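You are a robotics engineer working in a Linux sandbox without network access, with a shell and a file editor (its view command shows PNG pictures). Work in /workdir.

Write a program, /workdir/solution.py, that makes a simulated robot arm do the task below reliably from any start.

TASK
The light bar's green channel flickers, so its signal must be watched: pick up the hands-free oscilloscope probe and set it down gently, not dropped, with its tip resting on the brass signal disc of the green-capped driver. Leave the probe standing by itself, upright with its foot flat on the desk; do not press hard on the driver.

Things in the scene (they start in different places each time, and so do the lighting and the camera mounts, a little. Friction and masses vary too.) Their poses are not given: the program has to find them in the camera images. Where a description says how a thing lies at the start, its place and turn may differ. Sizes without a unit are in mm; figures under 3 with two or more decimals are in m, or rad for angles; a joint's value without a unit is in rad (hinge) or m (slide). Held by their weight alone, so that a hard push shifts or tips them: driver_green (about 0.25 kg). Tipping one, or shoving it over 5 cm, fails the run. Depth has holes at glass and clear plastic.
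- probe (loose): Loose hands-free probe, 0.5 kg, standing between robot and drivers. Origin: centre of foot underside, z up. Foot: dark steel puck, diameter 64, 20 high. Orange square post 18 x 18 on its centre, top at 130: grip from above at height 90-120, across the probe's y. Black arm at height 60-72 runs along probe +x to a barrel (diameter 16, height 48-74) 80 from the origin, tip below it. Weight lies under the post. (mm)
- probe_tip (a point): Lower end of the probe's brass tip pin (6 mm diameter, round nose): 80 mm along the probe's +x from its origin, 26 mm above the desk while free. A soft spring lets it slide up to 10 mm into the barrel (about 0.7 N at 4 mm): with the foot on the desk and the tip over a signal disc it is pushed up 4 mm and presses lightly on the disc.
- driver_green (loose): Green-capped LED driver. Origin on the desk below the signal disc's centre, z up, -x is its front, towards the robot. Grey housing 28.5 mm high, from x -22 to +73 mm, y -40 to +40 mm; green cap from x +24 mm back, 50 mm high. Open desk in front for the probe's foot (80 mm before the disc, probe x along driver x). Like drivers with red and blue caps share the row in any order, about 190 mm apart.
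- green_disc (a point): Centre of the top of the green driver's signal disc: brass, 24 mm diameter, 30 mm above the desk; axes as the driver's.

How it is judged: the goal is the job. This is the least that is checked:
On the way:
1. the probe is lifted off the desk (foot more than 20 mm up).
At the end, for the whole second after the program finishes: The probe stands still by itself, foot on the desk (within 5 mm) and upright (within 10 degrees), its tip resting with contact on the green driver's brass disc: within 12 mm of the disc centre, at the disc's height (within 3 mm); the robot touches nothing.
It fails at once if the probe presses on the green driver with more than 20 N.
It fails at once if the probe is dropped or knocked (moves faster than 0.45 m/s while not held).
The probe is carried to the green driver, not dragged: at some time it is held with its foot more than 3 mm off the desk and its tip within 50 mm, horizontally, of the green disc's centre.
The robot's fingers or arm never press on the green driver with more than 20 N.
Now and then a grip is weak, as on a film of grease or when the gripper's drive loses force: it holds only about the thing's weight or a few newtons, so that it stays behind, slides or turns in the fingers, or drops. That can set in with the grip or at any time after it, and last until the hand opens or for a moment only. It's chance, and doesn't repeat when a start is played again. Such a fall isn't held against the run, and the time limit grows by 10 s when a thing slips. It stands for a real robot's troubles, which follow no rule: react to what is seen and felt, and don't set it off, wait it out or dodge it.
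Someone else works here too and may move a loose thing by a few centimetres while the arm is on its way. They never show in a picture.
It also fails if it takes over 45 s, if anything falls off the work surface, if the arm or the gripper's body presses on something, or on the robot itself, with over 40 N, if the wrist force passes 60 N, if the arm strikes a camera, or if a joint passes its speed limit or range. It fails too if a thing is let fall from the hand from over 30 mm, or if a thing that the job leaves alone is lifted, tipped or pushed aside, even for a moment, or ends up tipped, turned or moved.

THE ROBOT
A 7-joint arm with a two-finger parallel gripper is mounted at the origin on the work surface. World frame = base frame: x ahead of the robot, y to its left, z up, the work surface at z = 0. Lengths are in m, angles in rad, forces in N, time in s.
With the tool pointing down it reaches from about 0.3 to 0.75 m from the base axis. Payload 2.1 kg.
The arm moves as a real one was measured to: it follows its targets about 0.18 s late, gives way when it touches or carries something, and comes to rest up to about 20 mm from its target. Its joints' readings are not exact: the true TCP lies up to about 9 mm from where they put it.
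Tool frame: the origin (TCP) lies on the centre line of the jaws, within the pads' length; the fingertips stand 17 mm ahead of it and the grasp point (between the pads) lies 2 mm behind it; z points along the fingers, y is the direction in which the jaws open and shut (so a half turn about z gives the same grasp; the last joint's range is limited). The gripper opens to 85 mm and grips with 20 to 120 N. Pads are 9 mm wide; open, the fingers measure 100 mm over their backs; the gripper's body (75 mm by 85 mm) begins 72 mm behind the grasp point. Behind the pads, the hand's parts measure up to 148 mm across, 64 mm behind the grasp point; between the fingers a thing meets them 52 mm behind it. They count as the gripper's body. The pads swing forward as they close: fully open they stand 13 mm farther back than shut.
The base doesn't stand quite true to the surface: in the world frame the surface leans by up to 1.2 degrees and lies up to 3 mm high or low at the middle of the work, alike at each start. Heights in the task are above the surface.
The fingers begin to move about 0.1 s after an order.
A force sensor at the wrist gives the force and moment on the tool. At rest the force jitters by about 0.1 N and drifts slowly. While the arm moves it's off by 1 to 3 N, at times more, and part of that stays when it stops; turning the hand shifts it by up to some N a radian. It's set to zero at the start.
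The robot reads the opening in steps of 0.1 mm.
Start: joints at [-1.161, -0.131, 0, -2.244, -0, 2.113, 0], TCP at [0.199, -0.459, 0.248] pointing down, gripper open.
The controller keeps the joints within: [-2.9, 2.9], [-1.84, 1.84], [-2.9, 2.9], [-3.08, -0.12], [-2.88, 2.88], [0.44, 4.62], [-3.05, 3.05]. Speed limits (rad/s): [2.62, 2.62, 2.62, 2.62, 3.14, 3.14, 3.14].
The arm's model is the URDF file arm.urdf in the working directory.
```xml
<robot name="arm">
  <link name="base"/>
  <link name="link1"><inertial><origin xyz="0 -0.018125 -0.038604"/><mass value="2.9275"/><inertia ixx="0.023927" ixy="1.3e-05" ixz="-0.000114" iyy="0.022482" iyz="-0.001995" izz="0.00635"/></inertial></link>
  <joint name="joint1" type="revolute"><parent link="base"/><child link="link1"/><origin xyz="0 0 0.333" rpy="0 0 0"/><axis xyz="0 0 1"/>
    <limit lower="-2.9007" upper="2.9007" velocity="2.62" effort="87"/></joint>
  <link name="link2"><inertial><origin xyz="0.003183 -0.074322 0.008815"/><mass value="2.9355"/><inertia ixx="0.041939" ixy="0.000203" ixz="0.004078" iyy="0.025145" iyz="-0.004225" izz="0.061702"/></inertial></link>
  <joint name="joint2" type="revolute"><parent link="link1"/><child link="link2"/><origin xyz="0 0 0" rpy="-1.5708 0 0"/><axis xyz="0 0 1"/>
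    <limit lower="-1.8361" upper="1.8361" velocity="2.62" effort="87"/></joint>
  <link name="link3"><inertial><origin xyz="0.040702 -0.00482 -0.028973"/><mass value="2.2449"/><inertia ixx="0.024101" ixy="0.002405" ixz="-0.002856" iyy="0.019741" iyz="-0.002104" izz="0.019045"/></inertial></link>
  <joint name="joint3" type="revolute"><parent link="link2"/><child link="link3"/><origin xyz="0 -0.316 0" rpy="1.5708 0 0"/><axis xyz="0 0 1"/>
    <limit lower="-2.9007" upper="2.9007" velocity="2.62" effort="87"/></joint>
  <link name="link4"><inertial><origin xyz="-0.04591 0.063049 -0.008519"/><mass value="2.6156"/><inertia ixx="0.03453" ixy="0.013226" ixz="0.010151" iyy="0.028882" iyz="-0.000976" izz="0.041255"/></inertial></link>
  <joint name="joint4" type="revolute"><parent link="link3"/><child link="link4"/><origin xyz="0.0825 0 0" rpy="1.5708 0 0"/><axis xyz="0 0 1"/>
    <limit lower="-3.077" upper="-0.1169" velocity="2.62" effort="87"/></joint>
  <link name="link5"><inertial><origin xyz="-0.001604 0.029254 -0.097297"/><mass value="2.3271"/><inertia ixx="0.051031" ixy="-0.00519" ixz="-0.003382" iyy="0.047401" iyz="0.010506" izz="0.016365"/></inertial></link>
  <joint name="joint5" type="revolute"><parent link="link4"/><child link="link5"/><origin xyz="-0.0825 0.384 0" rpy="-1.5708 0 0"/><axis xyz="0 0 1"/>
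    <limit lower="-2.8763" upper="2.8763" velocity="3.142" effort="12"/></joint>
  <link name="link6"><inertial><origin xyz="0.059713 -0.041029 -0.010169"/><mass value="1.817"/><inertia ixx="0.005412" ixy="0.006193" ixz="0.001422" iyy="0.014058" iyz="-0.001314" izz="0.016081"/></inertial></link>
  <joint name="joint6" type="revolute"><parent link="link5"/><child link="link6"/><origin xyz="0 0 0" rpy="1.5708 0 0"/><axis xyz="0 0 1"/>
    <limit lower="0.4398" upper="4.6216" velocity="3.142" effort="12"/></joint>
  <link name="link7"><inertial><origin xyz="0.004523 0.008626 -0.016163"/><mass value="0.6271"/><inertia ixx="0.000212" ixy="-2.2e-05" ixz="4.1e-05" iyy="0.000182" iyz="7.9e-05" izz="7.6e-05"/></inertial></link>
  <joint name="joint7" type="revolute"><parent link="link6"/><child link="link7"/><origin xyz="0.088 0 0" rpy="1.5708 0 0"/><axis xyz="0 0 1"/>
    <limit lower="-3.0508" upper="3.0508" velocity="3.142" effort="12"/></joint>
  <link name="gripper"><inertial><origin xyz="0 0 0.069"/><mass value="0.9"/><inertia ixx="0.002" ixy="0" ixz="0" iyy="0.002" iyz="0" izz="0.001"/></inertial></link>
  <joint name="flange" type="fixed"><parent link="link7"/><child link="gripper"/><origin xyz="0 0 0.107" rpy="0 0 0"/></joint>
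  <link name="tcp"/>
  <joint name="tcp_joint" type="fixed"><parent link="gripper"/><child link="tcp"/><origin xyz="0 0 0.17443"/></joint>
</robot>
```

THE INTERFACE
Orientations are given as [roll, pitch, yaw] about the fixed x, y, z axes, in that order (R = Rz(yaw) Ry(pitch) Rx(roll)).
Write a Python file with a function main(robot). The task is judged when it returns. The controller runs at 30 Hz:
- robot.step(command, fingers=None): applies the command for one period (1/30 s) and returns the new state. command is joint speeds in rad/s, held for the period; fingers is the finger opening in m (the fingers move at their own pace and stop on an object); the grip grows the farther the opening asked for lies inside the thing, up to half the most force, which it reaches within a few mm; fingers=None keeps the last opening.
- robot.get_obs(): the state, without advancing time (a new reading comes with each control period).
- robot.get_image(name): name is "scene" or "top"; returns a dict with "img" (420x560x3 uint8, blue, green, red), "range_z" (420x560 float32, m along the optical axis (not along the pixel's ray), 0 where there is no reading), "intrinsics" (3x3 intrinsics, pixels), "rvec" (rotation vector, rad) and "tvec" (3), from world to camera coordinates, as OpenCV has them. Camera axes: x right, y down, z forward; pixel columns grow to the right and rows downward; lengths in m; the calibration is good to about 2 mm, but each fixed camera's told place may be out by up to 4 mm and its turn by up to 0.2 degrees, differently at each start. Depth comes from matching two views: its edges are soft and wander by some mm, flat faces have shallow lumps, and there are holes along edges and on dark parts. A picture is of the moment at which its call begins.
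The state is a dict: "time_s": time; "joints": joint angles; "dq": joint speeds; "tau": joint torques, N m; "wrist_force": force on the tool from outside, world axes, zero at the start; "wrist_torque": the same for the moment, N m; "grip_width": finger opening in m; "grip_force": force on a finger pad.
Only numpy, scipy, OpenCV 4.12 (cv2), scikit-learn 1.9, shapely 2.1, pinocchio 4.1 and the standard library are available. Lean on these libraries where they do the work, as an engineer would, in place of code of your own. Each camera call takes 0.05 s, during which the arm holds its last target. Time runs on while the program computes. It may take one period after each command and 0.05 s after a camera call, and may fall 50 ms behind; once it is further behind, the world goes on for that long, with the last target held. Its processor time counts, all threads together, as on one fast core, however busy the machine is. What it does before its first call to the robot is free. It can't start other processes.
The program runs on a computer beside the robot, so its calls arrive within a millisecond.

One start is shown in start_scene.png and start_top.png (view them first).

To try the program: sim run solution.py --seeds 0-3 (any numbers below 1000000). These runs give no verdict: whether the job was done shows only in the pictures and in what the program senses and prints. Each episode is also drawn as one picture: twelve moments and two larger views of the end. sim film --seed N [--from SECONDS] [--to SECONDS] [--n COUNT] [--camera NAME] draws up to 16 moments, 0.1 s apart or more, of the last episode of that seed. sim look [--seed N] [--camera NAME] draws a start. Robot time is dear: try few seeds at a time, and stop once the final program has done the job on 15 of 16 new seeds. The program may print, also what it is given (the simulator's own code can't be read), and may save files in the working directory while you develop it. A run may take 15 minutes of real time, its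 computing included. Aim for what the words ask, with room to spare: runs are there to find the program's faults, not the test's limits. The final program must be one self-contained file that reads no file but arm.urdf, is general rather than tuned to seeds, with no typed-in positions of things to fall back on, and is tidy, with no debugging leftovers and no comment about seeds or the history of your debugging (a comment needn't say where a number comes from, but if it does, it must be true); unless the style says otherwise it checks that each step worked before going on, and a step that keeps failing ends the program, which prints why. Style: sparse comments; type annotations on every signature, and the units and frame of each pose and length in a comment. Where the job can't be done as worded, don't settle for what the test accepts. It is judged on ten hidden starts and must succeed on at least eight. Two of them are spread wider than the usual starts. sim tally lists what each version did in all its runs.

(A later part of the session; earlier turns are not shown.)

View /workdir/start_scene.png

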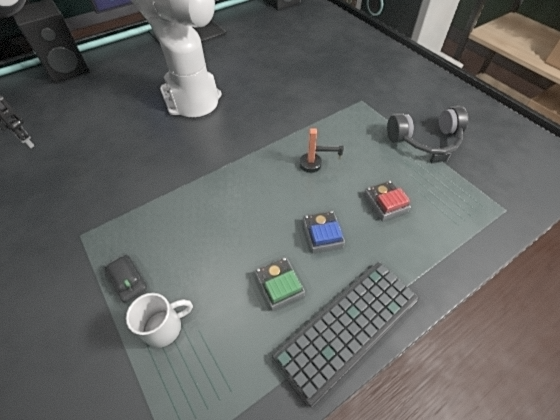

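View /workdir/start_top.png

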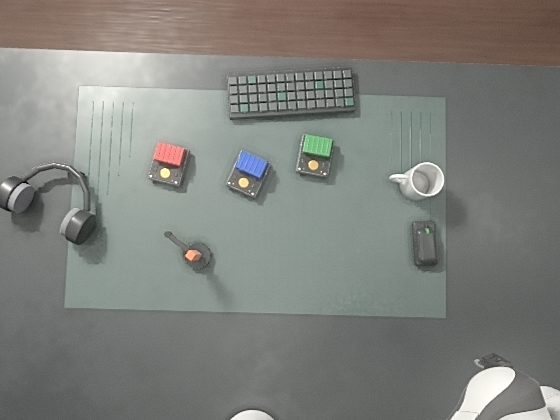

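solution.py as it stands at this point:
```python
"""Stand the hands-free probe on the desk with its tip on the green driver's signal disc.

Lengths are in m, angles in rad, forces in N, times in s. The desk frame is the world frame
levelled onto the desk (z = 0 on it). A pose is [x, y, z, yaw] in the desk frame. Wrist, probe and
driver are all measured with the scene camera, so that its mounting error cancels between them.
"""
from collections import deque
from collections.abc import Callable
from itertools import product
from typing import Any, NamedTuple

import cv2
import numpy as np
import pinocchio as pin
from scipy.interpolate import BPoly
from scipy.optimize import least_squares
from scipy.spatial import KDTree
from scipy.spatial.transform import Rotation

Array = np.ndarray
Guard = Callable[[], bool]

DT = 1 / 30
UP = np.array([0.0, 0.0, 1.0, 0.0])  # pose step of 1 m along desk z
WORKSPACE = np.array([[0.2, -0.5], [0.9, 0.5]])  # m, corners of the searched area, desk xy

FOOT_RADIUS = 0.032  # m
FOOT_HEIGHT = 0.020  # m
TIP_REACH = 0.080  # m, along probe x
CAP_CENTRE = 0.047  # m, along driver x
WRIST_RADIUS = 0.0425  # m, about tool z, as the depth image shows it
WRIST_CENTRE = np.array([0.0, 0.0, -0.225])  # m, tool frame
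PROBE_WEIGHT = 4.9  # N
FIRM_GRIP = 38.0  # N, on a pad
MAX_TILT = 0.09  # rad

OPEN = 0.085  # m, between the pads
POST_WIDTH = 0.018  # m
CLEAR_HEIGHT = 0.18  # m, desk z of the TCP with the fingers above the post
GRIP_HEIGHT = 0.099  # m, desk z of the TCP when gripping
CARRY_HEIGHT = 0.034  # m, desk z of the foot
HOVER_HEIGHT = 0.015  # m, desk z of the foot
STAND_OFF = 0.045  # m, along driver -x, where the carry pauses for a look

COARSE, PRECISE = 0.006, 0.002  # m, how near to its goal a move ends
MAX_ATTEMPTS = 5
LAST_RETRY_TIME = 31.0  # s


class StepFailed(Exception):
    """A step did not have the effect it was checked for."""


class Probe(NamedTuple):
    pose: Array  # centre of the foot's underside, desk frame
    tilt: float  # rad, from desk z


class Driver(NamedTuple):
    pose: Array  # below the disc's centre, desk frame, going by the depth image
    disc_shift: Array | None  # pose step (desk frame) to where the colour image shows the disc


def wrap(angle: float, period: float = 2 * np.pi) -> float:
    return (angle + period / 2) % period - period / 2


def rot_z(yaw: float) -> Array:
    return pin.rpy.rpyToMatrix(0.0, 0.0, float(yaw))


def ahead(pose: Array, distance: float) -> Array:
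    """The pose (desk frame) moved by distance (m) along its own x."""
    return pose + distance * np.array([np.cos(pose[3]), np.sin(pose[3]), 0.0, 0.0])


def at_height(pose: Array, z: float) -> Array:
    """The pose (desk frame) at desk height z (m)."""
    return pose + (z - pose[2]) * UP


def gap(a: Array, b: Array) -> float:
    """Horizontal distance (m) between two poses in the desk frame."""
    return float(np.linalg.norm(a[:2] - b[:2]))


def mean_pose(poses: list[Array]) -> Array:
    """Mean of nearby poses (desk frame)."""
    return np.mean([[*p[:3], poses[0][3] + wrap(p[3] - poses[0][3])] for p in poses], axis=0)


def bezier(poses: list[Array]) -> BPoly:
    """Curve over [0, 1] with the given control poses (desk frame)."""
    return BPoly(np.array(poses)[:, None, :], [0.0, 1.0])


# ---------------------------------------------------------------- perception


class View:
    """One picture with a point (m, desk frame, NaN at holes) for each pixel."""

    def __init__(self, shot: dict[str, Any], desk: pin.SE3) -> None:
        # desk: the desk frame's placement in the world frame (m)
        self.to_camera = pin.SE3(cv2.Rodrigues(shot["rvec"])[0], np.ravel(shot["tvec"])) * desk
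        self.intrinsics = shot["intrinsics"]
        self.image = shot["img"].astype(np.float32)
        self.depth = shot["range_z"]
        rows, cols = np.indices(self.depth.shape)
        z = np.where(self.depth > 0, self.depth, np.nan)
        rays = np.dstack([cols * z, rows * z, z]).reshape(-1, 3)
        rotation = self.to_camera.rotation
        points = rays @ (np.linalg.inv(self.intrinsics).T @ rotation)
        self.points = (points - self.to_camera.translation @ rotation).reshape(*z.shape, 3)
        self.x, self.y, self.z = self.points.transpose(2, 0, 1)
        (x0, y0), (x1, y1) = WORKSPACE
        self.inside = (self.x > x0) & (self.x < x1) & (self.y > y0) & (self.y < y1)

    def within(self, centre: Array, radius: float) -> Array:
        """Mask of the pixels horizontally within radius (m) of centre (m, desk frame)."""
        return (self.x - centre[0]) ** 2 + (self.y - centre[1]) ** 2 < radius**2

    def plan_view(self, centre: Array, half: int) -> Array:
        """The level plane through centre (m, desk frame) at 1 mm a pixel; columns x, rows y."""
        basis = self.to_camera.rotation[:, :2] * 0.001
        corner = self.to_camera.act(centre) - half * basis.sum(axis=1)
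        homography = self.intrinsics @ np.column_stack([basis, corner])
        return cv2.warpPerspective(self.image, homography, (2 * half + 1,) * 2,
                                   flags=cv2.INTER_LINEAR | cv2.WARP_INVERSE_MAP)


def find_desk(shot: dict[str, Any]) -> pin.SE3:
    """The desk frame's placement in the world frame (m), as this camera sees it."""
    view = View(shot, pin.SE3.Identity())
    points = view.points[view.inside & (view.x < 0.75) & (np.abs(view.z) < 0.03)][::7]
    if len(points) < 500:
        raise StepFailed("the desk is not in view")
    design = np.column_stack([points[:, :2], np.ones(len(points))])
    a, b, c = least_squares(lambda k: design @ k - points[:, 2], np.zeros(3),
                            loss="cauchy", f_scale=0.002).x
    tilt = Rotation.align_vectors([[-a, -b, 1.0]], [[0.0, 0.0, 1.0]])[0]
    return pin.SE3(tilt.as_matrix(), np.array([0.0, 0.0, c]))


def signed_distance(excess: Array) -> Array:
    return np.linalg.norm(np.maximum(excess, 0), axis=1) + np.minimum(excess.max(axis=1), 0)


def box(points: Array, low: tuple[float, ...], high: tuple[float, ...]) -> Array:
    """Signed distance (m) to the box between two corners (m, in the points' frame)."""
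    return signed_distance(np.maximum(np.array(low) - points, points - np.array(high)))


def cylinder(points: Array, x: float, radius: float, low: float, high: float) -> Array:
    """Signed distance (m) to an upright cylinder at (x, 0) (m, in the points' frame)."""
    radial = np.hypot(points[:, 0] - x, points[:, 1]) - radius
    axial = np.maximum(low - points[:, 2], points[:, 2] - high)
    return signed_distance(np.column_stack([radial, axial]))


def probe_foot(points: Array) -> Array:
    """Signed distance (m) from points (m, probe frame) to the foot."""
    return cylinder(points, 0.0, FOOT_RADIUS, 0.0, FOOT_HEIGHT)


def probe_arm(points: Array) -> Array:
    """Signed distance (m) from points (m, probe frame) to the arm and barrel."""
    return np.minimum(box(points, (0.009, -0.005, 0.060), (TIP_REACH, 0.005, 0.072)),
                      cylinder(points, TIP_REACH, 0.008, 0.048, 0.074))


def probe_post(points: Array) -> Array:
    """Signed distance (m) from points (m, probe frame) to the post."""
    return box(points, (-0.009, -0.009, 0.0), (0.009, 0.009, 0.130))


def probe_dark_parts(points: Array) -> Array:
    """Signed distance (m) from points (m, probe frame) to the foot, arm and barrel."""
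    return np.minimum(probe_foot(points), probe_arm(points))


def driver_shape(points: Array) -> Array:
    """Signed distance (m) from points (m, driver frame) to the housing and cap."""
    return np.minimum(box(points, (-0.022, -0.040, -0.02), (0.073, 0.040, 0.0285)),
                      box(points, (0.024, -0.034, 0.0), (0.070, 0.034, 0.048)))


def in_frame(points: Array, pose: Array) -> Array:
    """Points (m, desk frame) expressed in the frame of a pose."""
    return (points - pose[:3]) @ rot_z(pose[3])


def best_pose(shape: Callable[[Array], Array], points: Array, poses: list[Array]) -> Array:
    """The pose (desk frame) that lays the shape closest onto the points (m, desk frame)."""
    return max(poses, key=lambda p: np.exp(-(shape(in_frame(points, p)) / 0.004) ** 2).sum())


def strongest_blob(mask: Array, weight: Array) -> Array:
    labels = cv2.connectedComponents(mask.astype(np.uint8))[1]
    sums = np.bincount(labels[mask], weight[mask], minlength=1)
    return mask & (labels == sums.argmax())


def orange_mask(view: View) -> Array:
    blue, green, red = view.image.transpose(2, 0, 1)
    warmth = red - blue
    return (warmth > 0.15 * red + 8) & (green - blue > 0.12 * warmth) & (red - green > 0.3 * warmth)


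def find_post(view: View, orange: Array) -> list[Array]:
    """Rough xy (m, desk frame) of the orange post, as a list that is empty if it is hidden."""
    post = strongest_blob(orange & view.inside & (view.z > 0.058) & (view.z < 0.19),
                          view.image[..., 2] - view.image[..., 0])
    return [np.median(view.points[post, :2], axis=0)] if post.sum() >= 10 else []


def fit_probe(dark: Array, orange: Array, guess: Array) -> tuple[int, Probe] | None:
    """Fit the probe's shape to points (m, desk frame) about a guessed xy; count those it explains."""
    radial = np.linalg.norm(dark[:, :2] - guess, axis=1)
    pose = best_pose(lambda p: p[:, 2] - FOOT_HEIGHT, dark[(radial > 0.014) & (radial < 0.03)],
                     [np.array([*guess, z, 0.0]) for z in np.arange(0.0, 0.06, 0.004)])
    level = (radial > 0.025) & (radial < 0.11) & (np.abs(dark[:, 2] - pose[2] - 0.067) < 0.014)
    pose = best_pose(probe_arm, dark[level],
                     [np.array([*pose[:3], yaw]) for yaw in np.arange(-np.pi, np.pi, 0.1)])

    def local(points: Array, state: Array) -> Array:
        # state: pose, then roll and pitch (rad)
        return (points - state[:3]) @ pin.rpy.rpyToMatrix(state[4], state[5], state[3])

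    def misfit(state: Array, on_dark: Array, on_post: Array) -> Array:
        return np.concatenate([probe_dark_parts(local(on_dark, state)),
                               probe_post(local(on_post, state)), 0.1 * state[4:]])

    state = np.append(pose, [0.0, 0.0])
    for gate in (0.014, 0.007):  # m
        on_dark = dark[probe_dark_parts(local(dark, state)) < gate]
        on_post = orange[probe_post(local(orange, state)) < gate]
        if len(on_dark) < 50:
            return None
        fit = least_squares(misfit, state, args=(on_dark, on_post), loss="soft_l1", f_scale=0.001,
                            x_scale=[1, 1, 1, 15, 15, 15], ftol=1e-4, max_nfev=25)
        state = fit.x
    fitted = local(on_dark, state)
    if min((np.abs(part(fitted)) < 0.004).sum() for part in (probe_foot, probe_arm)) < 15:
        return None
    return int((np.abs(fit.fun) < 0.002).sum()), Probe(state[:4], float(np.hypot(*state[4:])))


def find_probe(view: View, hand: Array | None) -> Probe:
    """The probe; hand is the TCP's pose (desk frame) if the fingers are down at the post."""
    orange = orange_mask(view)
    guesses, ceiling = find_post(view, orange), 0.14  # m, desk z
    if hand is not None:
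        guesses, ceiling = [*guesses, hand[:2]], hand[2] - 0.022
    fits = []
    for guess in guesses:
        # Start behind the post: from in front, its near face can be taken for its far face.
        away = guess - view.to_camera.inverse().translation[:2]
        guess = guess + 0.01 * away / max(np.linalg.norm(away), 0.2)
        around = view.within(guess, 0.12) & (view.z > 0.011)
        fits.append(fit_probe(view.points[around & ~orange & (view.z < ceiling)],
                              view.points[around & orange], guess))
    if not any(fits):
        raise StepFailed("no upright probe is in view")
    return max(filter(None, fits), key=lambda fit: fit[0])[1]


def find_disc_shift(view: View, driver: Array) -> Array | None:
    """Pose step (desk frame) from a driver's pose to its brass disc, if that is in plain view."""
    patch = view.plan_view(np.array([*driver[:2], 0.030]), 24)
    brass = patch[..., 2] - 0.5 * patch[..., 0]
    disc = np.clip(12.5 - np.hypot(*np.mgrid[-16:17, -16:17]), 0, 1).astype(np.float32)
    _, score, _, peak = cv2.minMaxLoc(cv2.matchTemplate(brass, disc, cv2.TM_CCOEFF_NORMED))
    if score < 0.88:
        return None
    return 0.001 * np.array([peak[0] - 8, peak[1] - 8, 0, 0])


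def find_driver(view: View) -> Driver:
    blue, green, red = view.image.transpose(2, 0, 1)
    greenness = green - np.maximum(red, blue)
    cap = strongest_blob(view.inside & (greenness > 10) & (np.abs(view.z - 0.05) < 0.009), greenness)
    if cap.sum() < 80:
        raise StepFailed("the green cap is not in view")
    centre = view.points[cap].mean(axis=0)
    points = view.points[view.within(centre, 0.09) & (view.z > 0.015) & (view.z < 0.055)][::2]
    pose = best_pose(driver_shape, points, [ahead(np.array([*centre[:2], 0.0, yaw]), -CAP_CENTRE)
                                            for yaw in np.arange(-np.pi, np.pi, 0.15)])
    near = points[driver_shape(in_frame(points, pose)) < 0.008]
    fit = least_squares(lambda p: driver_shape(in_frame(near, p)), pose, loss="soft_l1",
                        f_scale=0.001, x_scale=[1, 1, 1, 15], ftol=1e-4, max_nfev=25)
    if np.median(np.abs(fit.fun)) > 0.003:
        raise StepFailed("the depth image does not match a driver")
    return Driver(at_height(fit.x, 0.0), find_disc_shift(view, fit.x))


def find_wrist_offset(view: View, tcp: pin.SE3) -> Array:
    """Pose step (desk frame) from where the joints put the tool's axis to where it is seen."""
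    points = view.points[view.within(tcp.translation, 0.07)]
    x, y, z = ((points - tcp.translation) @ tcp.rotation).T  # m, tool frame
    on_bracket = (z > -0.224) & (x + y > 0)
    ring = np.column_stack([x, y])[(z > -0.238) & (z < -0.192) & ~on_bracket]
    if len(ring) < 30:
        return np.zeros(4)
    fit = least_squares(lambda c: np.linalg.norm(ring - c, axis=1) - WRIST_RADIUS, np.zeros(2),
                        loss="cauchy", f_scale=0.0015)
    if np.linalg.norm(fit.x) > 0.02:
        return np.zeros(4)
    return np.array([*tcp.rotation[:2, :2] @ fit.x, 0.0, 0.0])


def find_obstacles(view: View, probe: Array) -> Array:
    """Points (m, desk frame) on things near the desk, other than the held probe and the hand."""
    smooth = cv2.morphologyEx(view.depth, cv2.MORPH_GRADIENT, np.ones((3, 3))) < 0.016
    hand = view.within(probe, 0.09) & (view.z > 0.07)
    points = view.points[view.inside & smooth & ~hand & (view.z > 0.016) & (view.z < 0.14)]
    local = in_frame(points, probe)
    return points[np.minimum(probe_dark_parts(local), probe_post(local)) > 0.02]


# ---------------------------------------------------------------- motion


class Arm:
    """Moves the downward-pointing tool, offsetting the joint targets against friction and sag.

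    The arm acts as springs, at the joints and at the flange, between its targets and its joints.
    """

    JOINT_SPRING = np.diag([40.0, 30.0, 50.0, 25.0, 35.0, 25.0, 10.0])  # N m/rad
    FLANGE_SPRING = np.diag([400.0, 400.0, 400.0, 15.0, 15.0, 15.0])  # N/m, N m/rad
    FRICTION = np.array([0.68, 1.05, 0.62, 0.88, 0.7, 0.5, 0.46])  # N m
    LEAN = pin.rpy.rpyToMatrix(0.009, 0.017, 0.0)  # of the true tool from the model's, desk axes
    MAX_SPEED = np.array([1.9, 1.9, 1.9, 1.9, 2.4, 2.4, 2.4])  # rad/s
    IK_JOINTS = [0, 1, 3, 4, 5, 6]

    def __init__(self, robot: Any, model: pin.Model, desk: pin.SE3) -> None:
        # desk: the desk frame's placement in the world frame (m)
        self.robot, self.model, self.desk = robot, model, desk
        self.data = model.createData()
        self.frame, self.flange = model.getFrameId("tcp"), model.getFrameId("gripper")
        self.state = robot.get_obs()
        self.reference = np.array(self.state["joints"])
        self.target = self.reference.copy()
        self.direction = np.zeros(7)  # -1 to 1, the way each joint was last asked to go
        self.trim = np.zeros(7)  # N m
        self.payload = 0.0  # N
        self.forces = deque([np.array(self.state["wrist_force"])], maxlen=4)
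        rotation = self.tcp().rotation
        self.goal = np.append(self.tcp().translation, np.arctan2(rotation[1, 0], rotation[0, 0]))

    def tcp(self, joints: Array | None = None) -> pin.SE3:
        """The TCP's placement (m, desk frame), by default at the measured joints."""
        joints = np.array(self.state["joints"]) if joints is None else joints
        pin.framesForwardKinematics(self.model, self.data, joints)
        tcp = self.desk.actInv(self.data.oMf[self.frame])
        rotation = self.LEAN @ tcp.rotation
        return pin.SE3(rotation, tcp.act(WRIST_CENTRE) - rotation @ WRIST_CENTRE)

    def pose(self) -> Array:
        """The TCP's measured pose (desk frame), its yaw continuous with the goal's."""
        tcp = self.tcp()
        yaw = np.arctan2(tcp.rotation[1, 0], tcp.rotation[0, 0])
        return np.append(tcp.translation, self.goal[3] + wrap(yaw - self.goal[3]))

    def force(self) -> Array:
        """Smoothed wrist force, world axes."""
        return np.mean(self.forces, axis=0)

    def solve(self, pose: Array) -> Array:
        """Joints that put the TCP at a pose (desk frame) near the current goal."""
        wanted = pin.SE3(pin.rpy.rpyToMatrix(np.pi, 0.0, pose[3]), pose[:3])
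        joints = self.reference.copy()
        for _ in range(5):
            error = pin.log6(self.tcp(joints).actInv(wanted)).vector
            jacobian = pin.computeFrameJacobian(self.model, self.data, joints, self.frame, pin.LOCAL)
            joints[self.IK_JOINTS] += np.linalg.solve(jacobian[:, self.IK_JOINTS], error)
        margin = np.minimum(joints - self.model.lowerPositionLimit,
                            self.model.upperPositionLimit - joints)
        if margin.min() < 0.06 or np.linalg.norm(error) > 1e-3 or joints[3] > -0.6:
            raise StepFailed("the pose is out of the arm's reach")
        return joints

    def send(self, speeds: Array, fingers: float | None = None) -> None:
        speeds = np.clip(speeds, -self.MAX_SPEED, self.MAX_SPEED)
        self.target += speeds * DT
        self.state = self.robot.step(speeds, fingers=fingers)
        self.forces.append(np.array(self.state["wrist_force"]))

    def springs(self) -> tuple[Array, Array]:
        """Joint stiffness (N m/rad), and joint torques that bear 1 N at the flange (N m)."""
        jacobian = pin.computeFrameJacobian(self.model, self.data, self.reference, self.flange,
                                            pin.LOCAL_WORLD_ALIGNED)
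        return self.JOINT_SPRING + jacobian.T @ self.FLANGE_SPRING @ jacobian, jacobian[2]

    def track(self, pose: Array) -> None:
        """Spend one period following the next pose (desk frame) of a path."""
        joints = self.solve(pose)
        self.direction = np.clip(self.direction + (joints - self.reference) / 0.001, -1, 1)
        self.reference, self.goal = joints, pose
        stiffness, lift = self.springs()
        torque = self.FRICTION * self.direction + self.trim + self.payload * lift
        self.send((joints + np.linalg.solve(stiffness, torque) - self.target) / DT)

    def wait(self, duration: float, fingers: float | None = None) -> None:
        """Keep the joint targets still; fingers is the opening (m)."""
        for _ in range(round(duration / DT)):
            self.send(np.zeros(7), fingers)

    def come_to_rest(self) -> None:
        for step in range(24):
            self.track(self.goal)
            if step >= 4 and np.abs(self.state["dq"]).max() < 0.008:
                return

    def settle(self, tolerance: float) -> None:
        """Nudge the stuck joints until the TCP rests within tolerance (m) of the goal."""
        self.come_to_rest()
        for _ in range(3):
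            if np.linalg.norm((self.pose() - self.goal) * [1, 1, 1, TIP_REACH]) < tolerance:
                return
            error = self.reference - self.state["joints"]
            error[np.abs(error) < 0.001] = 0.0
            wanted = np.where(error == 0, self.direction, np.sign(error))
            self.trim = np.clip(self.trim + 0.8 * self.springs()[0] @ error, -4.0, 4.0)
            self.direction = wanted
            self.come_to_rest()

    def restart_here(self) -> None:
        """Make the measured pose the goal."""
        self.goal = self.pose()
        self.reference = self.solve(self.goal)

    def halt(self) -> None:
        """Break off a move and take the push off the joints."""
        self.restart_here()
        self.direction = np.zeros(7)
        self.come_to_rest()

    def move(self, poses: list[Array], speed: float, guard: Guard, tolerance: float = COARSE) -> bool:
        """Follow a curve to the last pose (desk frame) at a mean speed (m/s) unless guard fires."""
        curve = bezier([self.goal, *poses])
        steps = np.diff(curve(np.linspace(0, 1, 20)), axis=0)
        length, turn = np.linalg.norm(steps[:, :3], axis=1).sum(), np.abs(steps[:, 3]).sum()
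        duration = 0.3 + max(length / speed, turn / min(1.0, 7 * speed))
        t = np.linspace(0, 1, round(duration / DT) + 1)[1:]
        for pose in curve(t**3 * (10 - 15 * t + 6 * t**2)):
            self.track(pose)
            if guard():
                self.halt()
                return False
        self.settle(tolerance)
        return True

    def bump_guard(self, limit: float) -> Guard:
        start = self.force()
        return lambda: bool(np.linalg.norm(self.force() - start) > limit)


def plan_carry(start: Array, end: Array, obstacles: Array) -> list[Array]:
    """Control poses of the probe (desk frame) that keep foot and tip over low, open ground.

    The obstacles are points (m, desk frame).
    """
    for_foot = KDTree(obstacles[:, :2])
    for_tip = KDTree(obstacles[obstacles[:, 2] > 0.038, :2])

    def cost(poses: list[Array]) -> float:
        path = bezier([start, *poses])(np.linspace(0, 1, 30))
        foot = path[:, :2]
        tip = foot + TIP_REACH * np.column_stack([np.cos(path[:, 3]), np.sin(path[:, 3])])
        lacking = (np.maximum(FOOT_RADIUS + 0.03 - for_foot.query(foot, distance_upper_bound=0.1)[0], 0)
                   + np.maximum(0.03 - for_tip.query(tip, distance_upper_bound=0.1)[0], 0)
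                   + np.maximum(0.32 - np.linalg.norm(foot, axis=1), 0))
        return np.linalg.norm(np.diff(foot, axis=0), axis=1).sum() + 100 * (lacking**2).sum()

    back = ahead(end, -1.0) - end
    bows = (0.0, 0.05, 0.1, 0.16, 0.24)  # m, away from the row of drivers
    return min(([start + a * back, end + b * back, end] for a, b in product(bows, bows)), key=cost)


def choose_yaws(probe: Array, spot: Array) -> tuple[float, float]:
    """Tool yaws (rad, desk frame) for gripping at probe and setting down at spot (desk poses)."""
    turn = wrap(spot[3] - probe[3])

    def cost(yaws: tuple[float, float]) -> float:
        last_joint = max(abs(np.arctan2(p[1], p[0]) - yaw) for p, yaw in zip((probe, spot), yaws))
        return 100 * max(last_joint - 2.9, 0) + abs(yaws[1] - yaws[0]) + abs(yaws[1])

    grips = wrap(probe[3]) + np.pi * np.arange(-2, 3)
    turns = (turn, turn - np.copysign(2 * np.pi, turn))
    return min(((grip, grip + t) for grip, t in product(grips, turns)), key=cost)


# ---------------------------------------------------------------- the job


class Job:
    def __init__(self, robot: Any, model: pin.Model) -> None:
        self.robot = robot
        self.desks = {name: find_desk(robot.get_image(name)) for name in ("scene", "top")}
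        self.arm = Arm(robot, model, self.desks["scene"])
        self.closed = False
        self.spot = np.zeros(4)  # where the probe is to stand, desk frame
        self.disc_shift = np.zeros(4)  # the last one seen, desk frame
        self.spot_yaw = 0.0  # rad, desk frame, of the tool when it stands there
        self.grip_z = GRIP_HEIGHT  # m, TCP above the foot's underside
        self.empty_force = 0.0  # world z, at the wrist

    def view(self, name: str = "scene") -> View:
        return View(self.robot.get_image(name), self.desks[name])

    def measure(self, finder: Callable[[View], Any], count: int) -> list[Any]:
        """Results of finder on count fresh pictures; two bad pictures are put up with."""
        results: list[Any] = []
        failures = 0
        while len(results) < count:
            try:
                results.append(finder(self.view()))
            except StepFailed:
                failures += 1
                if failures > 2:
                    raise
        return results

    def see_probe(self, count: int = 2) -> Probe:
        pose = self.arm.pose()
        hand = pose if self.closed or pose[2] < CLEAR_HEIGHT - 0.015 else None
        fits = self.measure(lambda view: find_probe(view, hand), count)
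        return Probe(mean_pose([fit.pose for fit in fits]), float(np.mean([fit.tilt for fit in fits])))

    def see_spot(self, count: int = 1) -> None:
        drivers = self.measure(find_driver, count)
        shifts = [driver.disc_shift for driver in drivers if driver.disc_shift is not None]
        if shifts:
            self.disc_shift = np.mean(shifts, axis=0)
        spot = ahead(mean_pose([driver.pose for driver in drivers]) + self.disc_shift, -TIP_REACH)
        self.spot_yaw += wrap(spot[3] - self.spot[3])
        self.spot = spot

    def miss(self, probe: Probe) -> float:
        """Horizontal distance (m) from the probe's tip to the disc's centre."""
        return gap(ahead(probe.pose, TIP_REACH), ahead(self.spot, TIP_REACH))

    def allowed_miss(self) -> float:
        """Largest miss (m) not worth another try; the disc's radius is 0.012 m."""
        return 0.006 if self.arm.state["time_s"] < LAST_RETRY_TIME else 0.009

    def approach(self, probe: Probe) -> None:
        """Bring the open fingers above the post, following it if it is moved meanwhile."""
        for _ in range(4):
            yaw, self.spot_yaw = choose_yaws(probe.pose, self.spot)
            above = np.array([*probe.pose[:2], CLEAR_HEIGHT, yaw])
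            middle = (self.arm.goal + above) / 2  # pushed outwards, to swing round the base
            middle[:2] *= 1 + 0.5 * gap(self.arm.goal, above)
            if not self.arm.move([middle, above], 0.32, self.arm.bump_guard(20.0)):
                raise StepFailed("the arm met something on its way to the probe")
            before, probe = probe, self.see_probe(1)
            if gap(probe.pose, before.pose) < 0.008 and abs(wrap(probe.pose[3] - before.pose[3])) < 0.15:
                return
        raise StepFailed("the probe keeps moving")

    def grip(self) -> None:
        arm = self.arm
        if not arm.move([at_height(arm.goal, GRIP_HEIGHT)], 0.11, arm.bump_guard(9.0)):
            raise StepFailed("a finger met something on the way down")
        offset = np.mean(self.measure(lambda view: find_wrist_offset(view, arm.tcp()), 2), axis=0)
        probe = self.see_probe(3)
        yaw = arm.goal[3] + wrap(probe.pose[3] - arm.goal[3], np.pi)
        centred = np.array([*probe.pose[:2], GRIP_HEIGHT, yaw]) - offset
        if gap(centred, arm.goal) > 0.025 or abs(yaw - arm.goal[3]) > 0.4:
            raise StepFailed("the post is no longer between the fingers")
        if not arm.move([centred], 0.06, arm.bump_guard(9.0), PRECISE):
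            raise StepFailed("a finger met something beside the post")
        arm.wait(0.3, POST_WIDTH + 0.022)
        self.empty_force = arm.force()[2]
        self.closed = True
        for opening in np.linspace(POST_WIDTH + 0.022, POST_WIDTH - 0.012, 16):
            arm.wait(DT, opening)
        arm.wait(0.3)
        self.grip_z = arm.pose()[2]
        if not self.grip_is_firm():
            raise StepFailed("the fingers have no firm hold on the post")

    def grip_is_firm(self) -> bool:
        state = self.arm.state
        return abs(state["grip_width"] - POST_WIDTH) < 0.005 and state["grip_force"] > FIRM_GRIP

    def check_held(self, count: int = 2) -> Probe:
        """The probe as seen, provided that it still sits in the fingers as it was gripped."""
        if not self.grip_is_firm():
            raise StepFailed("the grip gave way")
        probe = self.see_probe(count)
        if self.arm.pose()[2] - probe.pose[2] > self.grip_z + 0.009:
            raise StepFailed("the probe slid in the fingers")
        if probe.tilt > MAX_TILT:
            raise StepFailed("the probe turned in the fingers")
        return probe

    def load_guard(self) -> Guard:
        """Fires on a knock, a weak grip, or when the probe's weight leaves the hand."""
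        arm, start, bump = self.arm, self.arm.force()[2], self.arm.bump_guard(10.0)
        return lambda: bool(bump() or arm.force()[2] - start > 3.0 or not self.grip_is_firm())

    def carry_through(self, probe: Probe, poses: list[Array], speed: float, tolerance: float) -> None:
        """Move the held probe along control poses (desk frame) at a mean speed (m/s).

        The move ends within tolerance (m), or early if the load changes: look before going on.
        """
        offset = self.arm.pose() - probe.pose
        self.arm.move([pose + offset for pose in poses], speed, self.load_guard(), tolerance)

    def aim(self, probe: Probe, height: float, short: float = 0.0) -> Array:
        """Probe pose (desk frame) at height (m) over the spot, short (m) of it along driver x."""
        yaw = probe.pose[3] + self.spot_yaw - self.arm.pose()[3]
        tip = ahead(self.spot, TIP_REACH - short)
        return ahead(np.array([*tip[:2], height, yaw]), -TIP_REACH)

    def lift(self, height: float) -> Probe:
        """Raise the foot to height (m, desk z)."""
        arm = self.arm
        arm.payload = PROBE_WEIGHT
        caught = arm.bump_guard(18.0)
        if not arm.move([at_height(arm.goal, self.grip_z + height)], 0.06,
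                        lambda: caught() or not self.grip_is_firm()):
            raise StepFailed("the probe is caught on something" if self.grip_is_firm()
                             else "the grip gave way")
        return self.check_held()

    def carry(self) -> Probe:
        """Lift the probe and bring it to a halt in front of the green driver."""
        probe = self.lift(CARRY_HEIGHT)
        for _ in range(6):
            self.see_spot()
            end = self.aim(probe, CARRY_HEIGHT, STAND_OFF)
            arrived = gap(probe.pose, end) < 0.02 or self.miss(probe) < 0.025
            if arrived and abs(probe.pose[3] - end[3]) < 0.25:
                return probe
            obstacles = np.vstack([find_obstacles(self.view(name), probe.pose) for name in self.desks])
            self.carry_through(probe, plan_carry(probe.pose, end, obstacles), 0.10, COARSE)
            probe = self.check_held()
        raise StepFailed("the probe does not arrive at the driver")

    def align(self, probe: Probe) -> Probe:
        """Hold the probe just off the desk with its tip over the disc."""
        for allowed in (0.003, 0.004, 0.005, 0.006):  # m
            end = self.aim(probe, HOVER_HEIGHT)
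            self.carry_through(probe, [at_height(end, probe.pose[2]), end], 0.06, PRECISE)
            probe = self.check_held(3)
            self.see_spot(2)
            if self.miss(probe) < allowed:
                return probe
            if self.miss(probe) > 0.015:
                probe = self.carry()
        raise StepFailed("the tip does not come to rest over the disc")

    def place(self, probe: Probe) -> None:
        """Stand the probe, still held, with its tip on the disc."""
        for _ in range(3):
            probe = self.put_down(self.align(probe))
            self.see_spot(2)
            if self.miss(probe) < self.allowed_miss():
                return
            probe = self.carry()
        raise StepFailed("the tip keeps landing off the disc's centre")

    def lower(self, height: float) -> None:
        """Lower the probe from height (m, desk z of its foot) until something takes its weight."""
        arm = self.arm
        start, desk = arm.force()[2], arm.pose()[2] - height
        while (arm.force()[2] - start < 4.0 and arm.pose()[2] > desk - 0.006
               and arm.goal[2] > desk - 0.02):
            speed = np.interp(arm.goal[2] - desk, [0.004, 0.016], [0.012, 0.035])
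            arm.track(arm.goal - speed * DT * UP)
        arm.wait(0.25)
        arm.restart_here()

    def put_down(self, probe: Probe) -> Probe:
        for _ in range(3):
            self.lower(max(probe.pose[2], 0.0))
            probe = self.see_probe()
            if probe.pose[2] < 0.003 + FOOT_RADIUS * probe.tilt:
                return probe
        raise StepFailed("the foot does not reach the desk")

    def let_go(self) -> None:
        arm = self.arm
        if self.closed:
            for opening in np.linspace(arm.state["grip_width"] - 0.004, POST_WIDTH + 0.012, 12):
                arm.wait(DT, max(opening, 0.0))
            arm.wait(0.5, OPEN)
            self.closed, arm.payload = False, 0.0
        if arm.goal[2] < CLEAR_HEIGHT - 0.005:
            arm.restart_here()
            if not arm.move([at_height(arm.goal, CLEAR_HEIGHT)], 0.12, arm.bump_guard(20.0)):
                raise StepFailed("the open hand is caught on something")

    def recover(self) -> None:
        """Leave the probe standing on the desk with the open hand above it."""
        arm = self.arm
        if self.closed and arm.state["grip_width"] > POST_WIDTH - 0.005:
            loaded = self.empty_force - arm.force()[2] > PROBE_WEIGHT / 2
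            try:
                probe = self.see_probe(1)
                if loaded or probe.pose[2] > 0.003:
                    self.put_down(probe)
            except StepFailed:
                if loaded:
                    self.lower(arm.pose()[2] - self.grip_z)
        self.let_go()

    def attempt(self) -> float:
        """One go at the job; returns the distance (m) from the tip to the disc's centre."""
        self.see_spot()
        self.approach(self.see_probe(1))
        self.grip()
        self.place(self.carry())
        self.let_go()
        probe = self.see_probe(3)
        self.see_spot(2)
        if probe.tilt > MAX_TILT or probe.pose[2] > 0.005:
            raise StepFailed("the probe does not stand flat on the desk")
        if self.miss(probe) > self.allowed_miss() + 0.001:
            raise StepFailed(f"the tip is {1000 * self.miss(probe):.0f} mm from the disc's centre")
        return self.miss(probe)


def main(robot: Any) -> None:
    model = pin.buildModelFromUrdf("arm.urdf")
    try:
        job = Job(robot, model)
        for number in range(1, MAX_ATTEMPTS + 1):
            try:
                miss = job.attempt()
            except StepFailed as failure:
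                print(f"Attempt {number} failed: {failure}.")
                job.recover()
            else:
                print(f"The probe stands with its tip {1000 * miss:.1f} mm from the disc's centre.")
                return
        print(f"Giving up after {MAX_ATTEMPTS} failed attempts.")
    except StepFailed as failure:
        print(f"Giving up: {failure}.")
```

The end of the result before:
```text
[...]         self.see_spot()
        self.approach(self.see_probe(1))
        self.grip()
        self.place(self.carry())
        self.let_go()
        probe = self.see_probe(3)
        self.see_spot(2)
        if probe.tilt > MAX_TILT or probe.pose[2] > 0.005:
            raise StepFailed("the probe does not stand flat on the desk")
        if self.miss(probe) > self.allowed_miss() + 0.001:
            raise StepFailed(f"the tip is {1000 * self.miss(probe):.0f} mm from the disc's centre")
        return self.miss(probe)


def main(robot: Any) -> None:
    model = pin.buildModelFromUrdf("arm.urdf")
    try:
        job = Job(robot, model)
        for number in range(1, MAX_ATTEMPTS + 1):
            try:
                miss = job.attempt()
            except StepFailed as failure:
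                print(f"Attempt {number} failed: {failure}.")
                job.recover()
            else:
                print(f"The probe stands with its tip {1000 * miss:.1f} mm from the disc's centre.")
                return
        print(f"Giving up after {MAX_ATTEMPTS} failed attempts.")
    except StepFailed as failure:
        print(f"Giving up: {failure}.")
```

```bash
cd /workdir; python3 - <<'E'
s=open('solution.py').read()
def sub(a,b):
    global s
    assert a in s,a
    s=s.replace(a,b)
sub("def signed_distance(excess: Array) -> Array:\n",'def signed_distance(excess: Array) -> Array:\n    """Signed distance (m) to a solid, from how far (m) points lie beyond its perpendicular faces."""\n')
sub("def bump_guard(self, limit: float) -> Guard:\n",'def bump_guard(self, limit: float) -> Guard:\n        """Fires when the wrist force has changed by more than limit (N)."""\n')
sub("""            if gap(probe.pose, before.pose) < 0.008 and abs(wrap(probe.pose[3] - before.pose[3])) < 0.15:
""","""            turned = abs(wrap(probe.pose[3] - before.pose[3]))
            if gap(probe.pose, before.pose) < 0.008 and turned < 0.15:
""")
sub("# world z, at the wrist","# N, world z, at the wrist")
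sub("    def grip(self) -> None:\n",'    def grip(self) -> None:\n        """Go down around the post, centre the hand on it by sight and close the fingers."""\n')
sub("    def see_spot(self, count: int = 1) -> None:\n",'    def see_spot(self, count: int = 1) -> None:\n        """Update the spot from count pictures of the green driver."""\n')
open('solution.py','w').write(s)
E
md5sum solution.py; sim run solution.py --seeds 100-107
```

```text
12c432f4c4eff27ffd45c5f1ed6e1bb2  solution.py
seed 100: ran (21.75 s, 0.15 s of it while the program computed)
  peaks (forces smoothed over 0.04 s; joint_speed as a share of its limit): {'wrist_N': 5.75, 'joint_speed': 0.37}
  printed:
    The probe stands with its tip 1.5 mm from the disc's centre.
seed 101: ran (21.65 s, 0.05 s of it while the program computed)
  peaks (forces smoothed over 0.04 s; joint_speed as a share of its limit): {'wrist_N': 5.96, 'joint_speed': 0.52}
  printed:
    The probe stands with its tip 3.8 mm from the disc's centre.
seed 102: ran (19.54 s, 0.19 s of it while the program computed)
  peaks (forces smoothed over 0.04 s; joint_speed as a share of its limit): {'wrist_N': 5.08, 'joint_speed': 0.44}; upsets: ['probe was moved 26 mm at 1.9 s']
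  printed:
    The probe stands with its tip 3.5 mm from the disc's centre.
seed 103: ran (26.23 s)
  peaks (forces smoothed over 0.04 s; joint_speed as a share of its limit): {'wrist_N': 5.39, 'joint_speed': 0.44}; upsets: ['probe was moved 18 mm at 1.6 s']
  printed:
    Attempt 1 failed: the fingers have no firm hold on the post.
    The probe stands with its tip 2.3 mm from the disc's centre.
seed 104: ran (17.13 s)
  peaks (forces smoothed over 0.04 s; joint_speed as a share of its limit): {'wrist_N': 5.82, 'joint_speed': 0.39}
  printed:
    The probe stands with its tip 3.4 mm from the disc's centre.
seed 105: ran (19.05 s)
  peaks (forces smoothed over 0.04 s; joint_speed as a share of its limit): {'wrist_N': 5.42, 'joint_speed': 0.38}; upsets: ['probe was moved 29 mm at 1.4 s']
  printed:
    The probe stands with its tip 1.8 mm from the disc's centre.
seed 106: ran (18.46 s, 0.14 s of it while the program computed)
  peaks (forces smoothed over 0.04 s; joint_speed as a share of its limit): {'wrist_N': 5.13, 'joint_speed': 0.36}
  printed:
    The probe stands with its tip 1.9 mm from the disc's centre.
seed 107: ran (19.93 s, 0.32 s of it while the program computed)
  peaks (forces smoothed over 0.04 s; joint_speed as a share of its limit): {'wrist_N': 4.67, 'joint_speed': 0.49}
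  printed:
    The probe stands with its tip 2.1 mm from the disc's centre.
seed 100 drawn, picture: /workdir/pics/film_36_100.png
seed 101 drawn, picture: /workdir/pics/film_36_101.png
seed 102 drawn, picture: /workdir/pics/film_36_102.png
seed 103 drawn, picture: /workdir/pics/film_36_103.png
seed 104 drawn, picture: /workdir/pics/film_36_104.png
seed 105 drawn, picture: /workdir/pics/film_36_105.png
seed 106 drawn, picture: /workdir/pics/film_36_106.png
seed 107 drawn, picture: /workdir/pics/film_36_107.png
8 run
```

```bash
cd /workdir; sim run solution.py --seeds 108-115; python3 - <<'E'
import cv2,glob,numpy as np
T=[]
for s in range(100,116):
    im=cv2.imread(sorted(glob.glob(f'/workdir/pics/film_*_{s}.png'))[-1])[675:,600:]
    b,g,r=im.astype(int).transpose(2,0,1);m=((g-np.maximum(r,b))>25).astype(np.uint8);m[:150]=0
    n,l,st,c=cv2.connectedComponentsWithStats(m);c=c[1+st[1:,4].argmax()]
    t=cv2.resize(cv2.getRectSubPix(im,(100,100),(c[0]-8,c[1]-28)),None,fx=4,fy=4,interpolation=cv2.INTER_CUBIC);cv2.putText(t,str(s),(5,25),0,.8,(0,255,255),2);T.append(t)
cv2.imwrite('/workdir/dev/z.png',np.vstack([np.hstack(T[i:i+4]) for i in range(0,16,4)]))
E
```

View /workdir/dev/z.png

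```text
seed 108: ran (21.85 s, 0.12 s of it while the program computed)
  peaks (forces smoothed over 0.04 s; joint_speed as a share of its limit): {'wrist_N': 4.83, 'joint_speed': 0.46}; upsets: ['probe was moved 27 mm at 1.8 s']
  printed:
    The probe stands with its tip 2.2 mm from the disc's centre.
seed 109: ran (19.53 s)
  peaks (forces smoothed over 0.04 s; joint_speed as a share of its limit): {'wrist_N': 5.04, 'joint_speed': 0.49}
  printed:
    The probe stands with its tip 2.3 mm from the disc's centre.
seed 110: ran (17.6 s)
  peaks (forces smoothed over 0.04 s; joint_speed as a share of its limit): {'wrist_N': 6.06, 'joint_speed': 0.39}
  printed:
    The probe stands with its tip 1.9 mm from the disc's centre.
seed 111: ran (18.73 s, 0.17 s of it while the program computed)
  peaks (forces smoothed over 0.04 s; joint_speed as a share of its limit): {'wrist_N': 4.71, 'joint_speed': 0.44}
  printed:
    The probe stands with its tip 3.4 mm from the disc's centre.
seed 112: ran (19.47 s)
  peaks (forces smoothed over 0.04 s; joint_speed as a share of its limit): {'wrist_N': 4.71, 'joint_speed': 0.44}
  printed:
    The probe stands with its tip 4.1 mm from the disc's centre.
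seed 113: ran (19.08 s)
  peaks (forces smoothed over 0.04 s; joint_speed as a share of its limit): {'wrist_N': 5.67, 'joint_speed': 0.35}
  printed:
    The probe stands with its tip 3.4 mm from the disc's centre.
seed 114: ran (18.1 s)
  peaks (forces smoothed over 0.04 s; joint_speed as a share of its limit): {'wrist_N': 4.73, 'joint_speed': 0.56}
  printed:
    The probe stands with its tip 5.0 mm from the disc's centre.
seed 115: ran (19.08 s)
  peaks (forces smoothed over 0.04 s; joint_speed as a share of its limit): {'wrist_N': 5.78, 'joint_speed': 0.38}
  printed:
    The probe stands with its tip 4.7 mm from the disc's centre.
seed 108 drawn, picture: /workdir/pics/film_44_108.png
seed 109 drawn, picture: /workdir/pics/film_44_109.png
seed 110 drawn, picture: /workdir/pics/film_44_110.png
seed 111 drawn, picture: /workdir/pics/film_44_111.png
seed 112 drawn, picture: /workdir/pics/film_44_112.png
seed 113 drawn, picture: /workdir/pics/film_44_113.png
seed 114 drawn, picture: /workdir/pics/film_44_114.png
seed 115 drawn, picture: /workdir/pics/film_44_115.png
8 run
```

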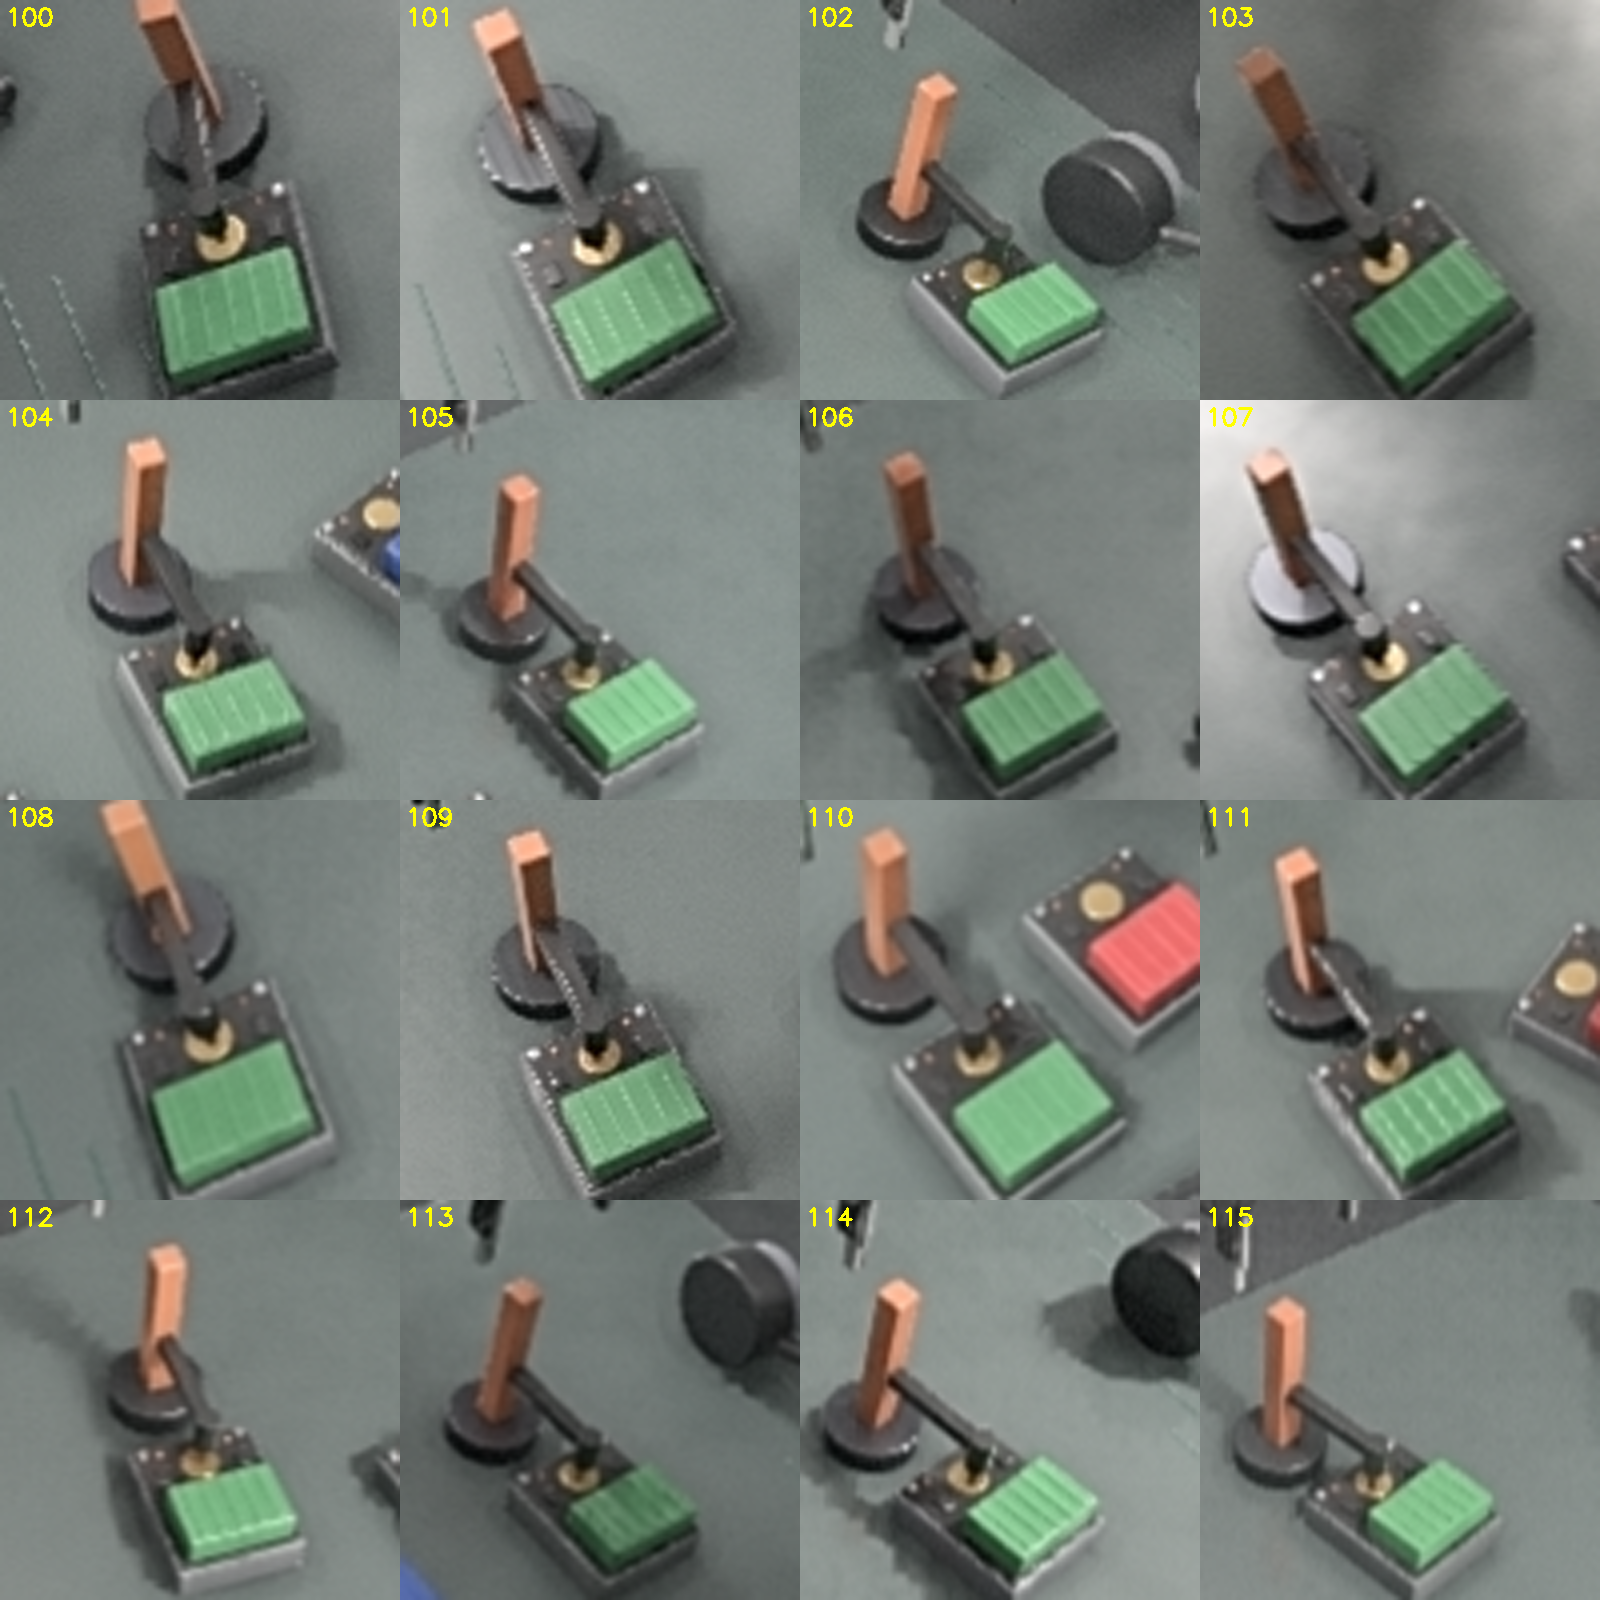

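```bash
cd /workdir; md5sum solution.py; sim tally | tail -20; rm -rf dev/old dev/*.pkl dev/*.png __pycache__ dev/__pycache__
```

```text
12c432f4c4eff27ffd45c5f1ed6e1bb2  solution.py
version 1, dev/grab.py: 6 runs, on seeds 0-5; peak wrist force 0 N, highest fall 0 mm, largest shift of a thing to be left alone 0 mm
version 2, dev/mv.py: 1 runs, on seeds 0; peak wrist force 1 N, highest fall 0 mm, largest shift of a thing to be left alone 0 mm
version 3, dev/dbg.py: 2 runs, on seeds 0-1; peak wrist force 13 N, highest fall 0 mm, largest shift of a thing to be left alone 0 mm
version 4, dev/dbg.py: 2 runs, on seeds 2-3; peak wrist force 9 N, highest fall 0 mm, largest shift of a thing to be left alone 0 mm
version 5, dev/dbg.py: 9 runs, on seeds 2,4-11; peak wrist force 6 N, highest fall 0 mm, largest shift of a thing to be left alone 0 mm
version 6, dev/dbg.py: 8 runs, on seeds 12-19; peak wrist force 6 N, highest fall 0 mm, largest shift of a thing to be left alone 0 mm
version 7, solution.py as it stands: 16 runs, on seeds 100-115; peak wrist force 6 N, highest fall 0 mm, largest shift of a thing to be left alone 0 mm
```

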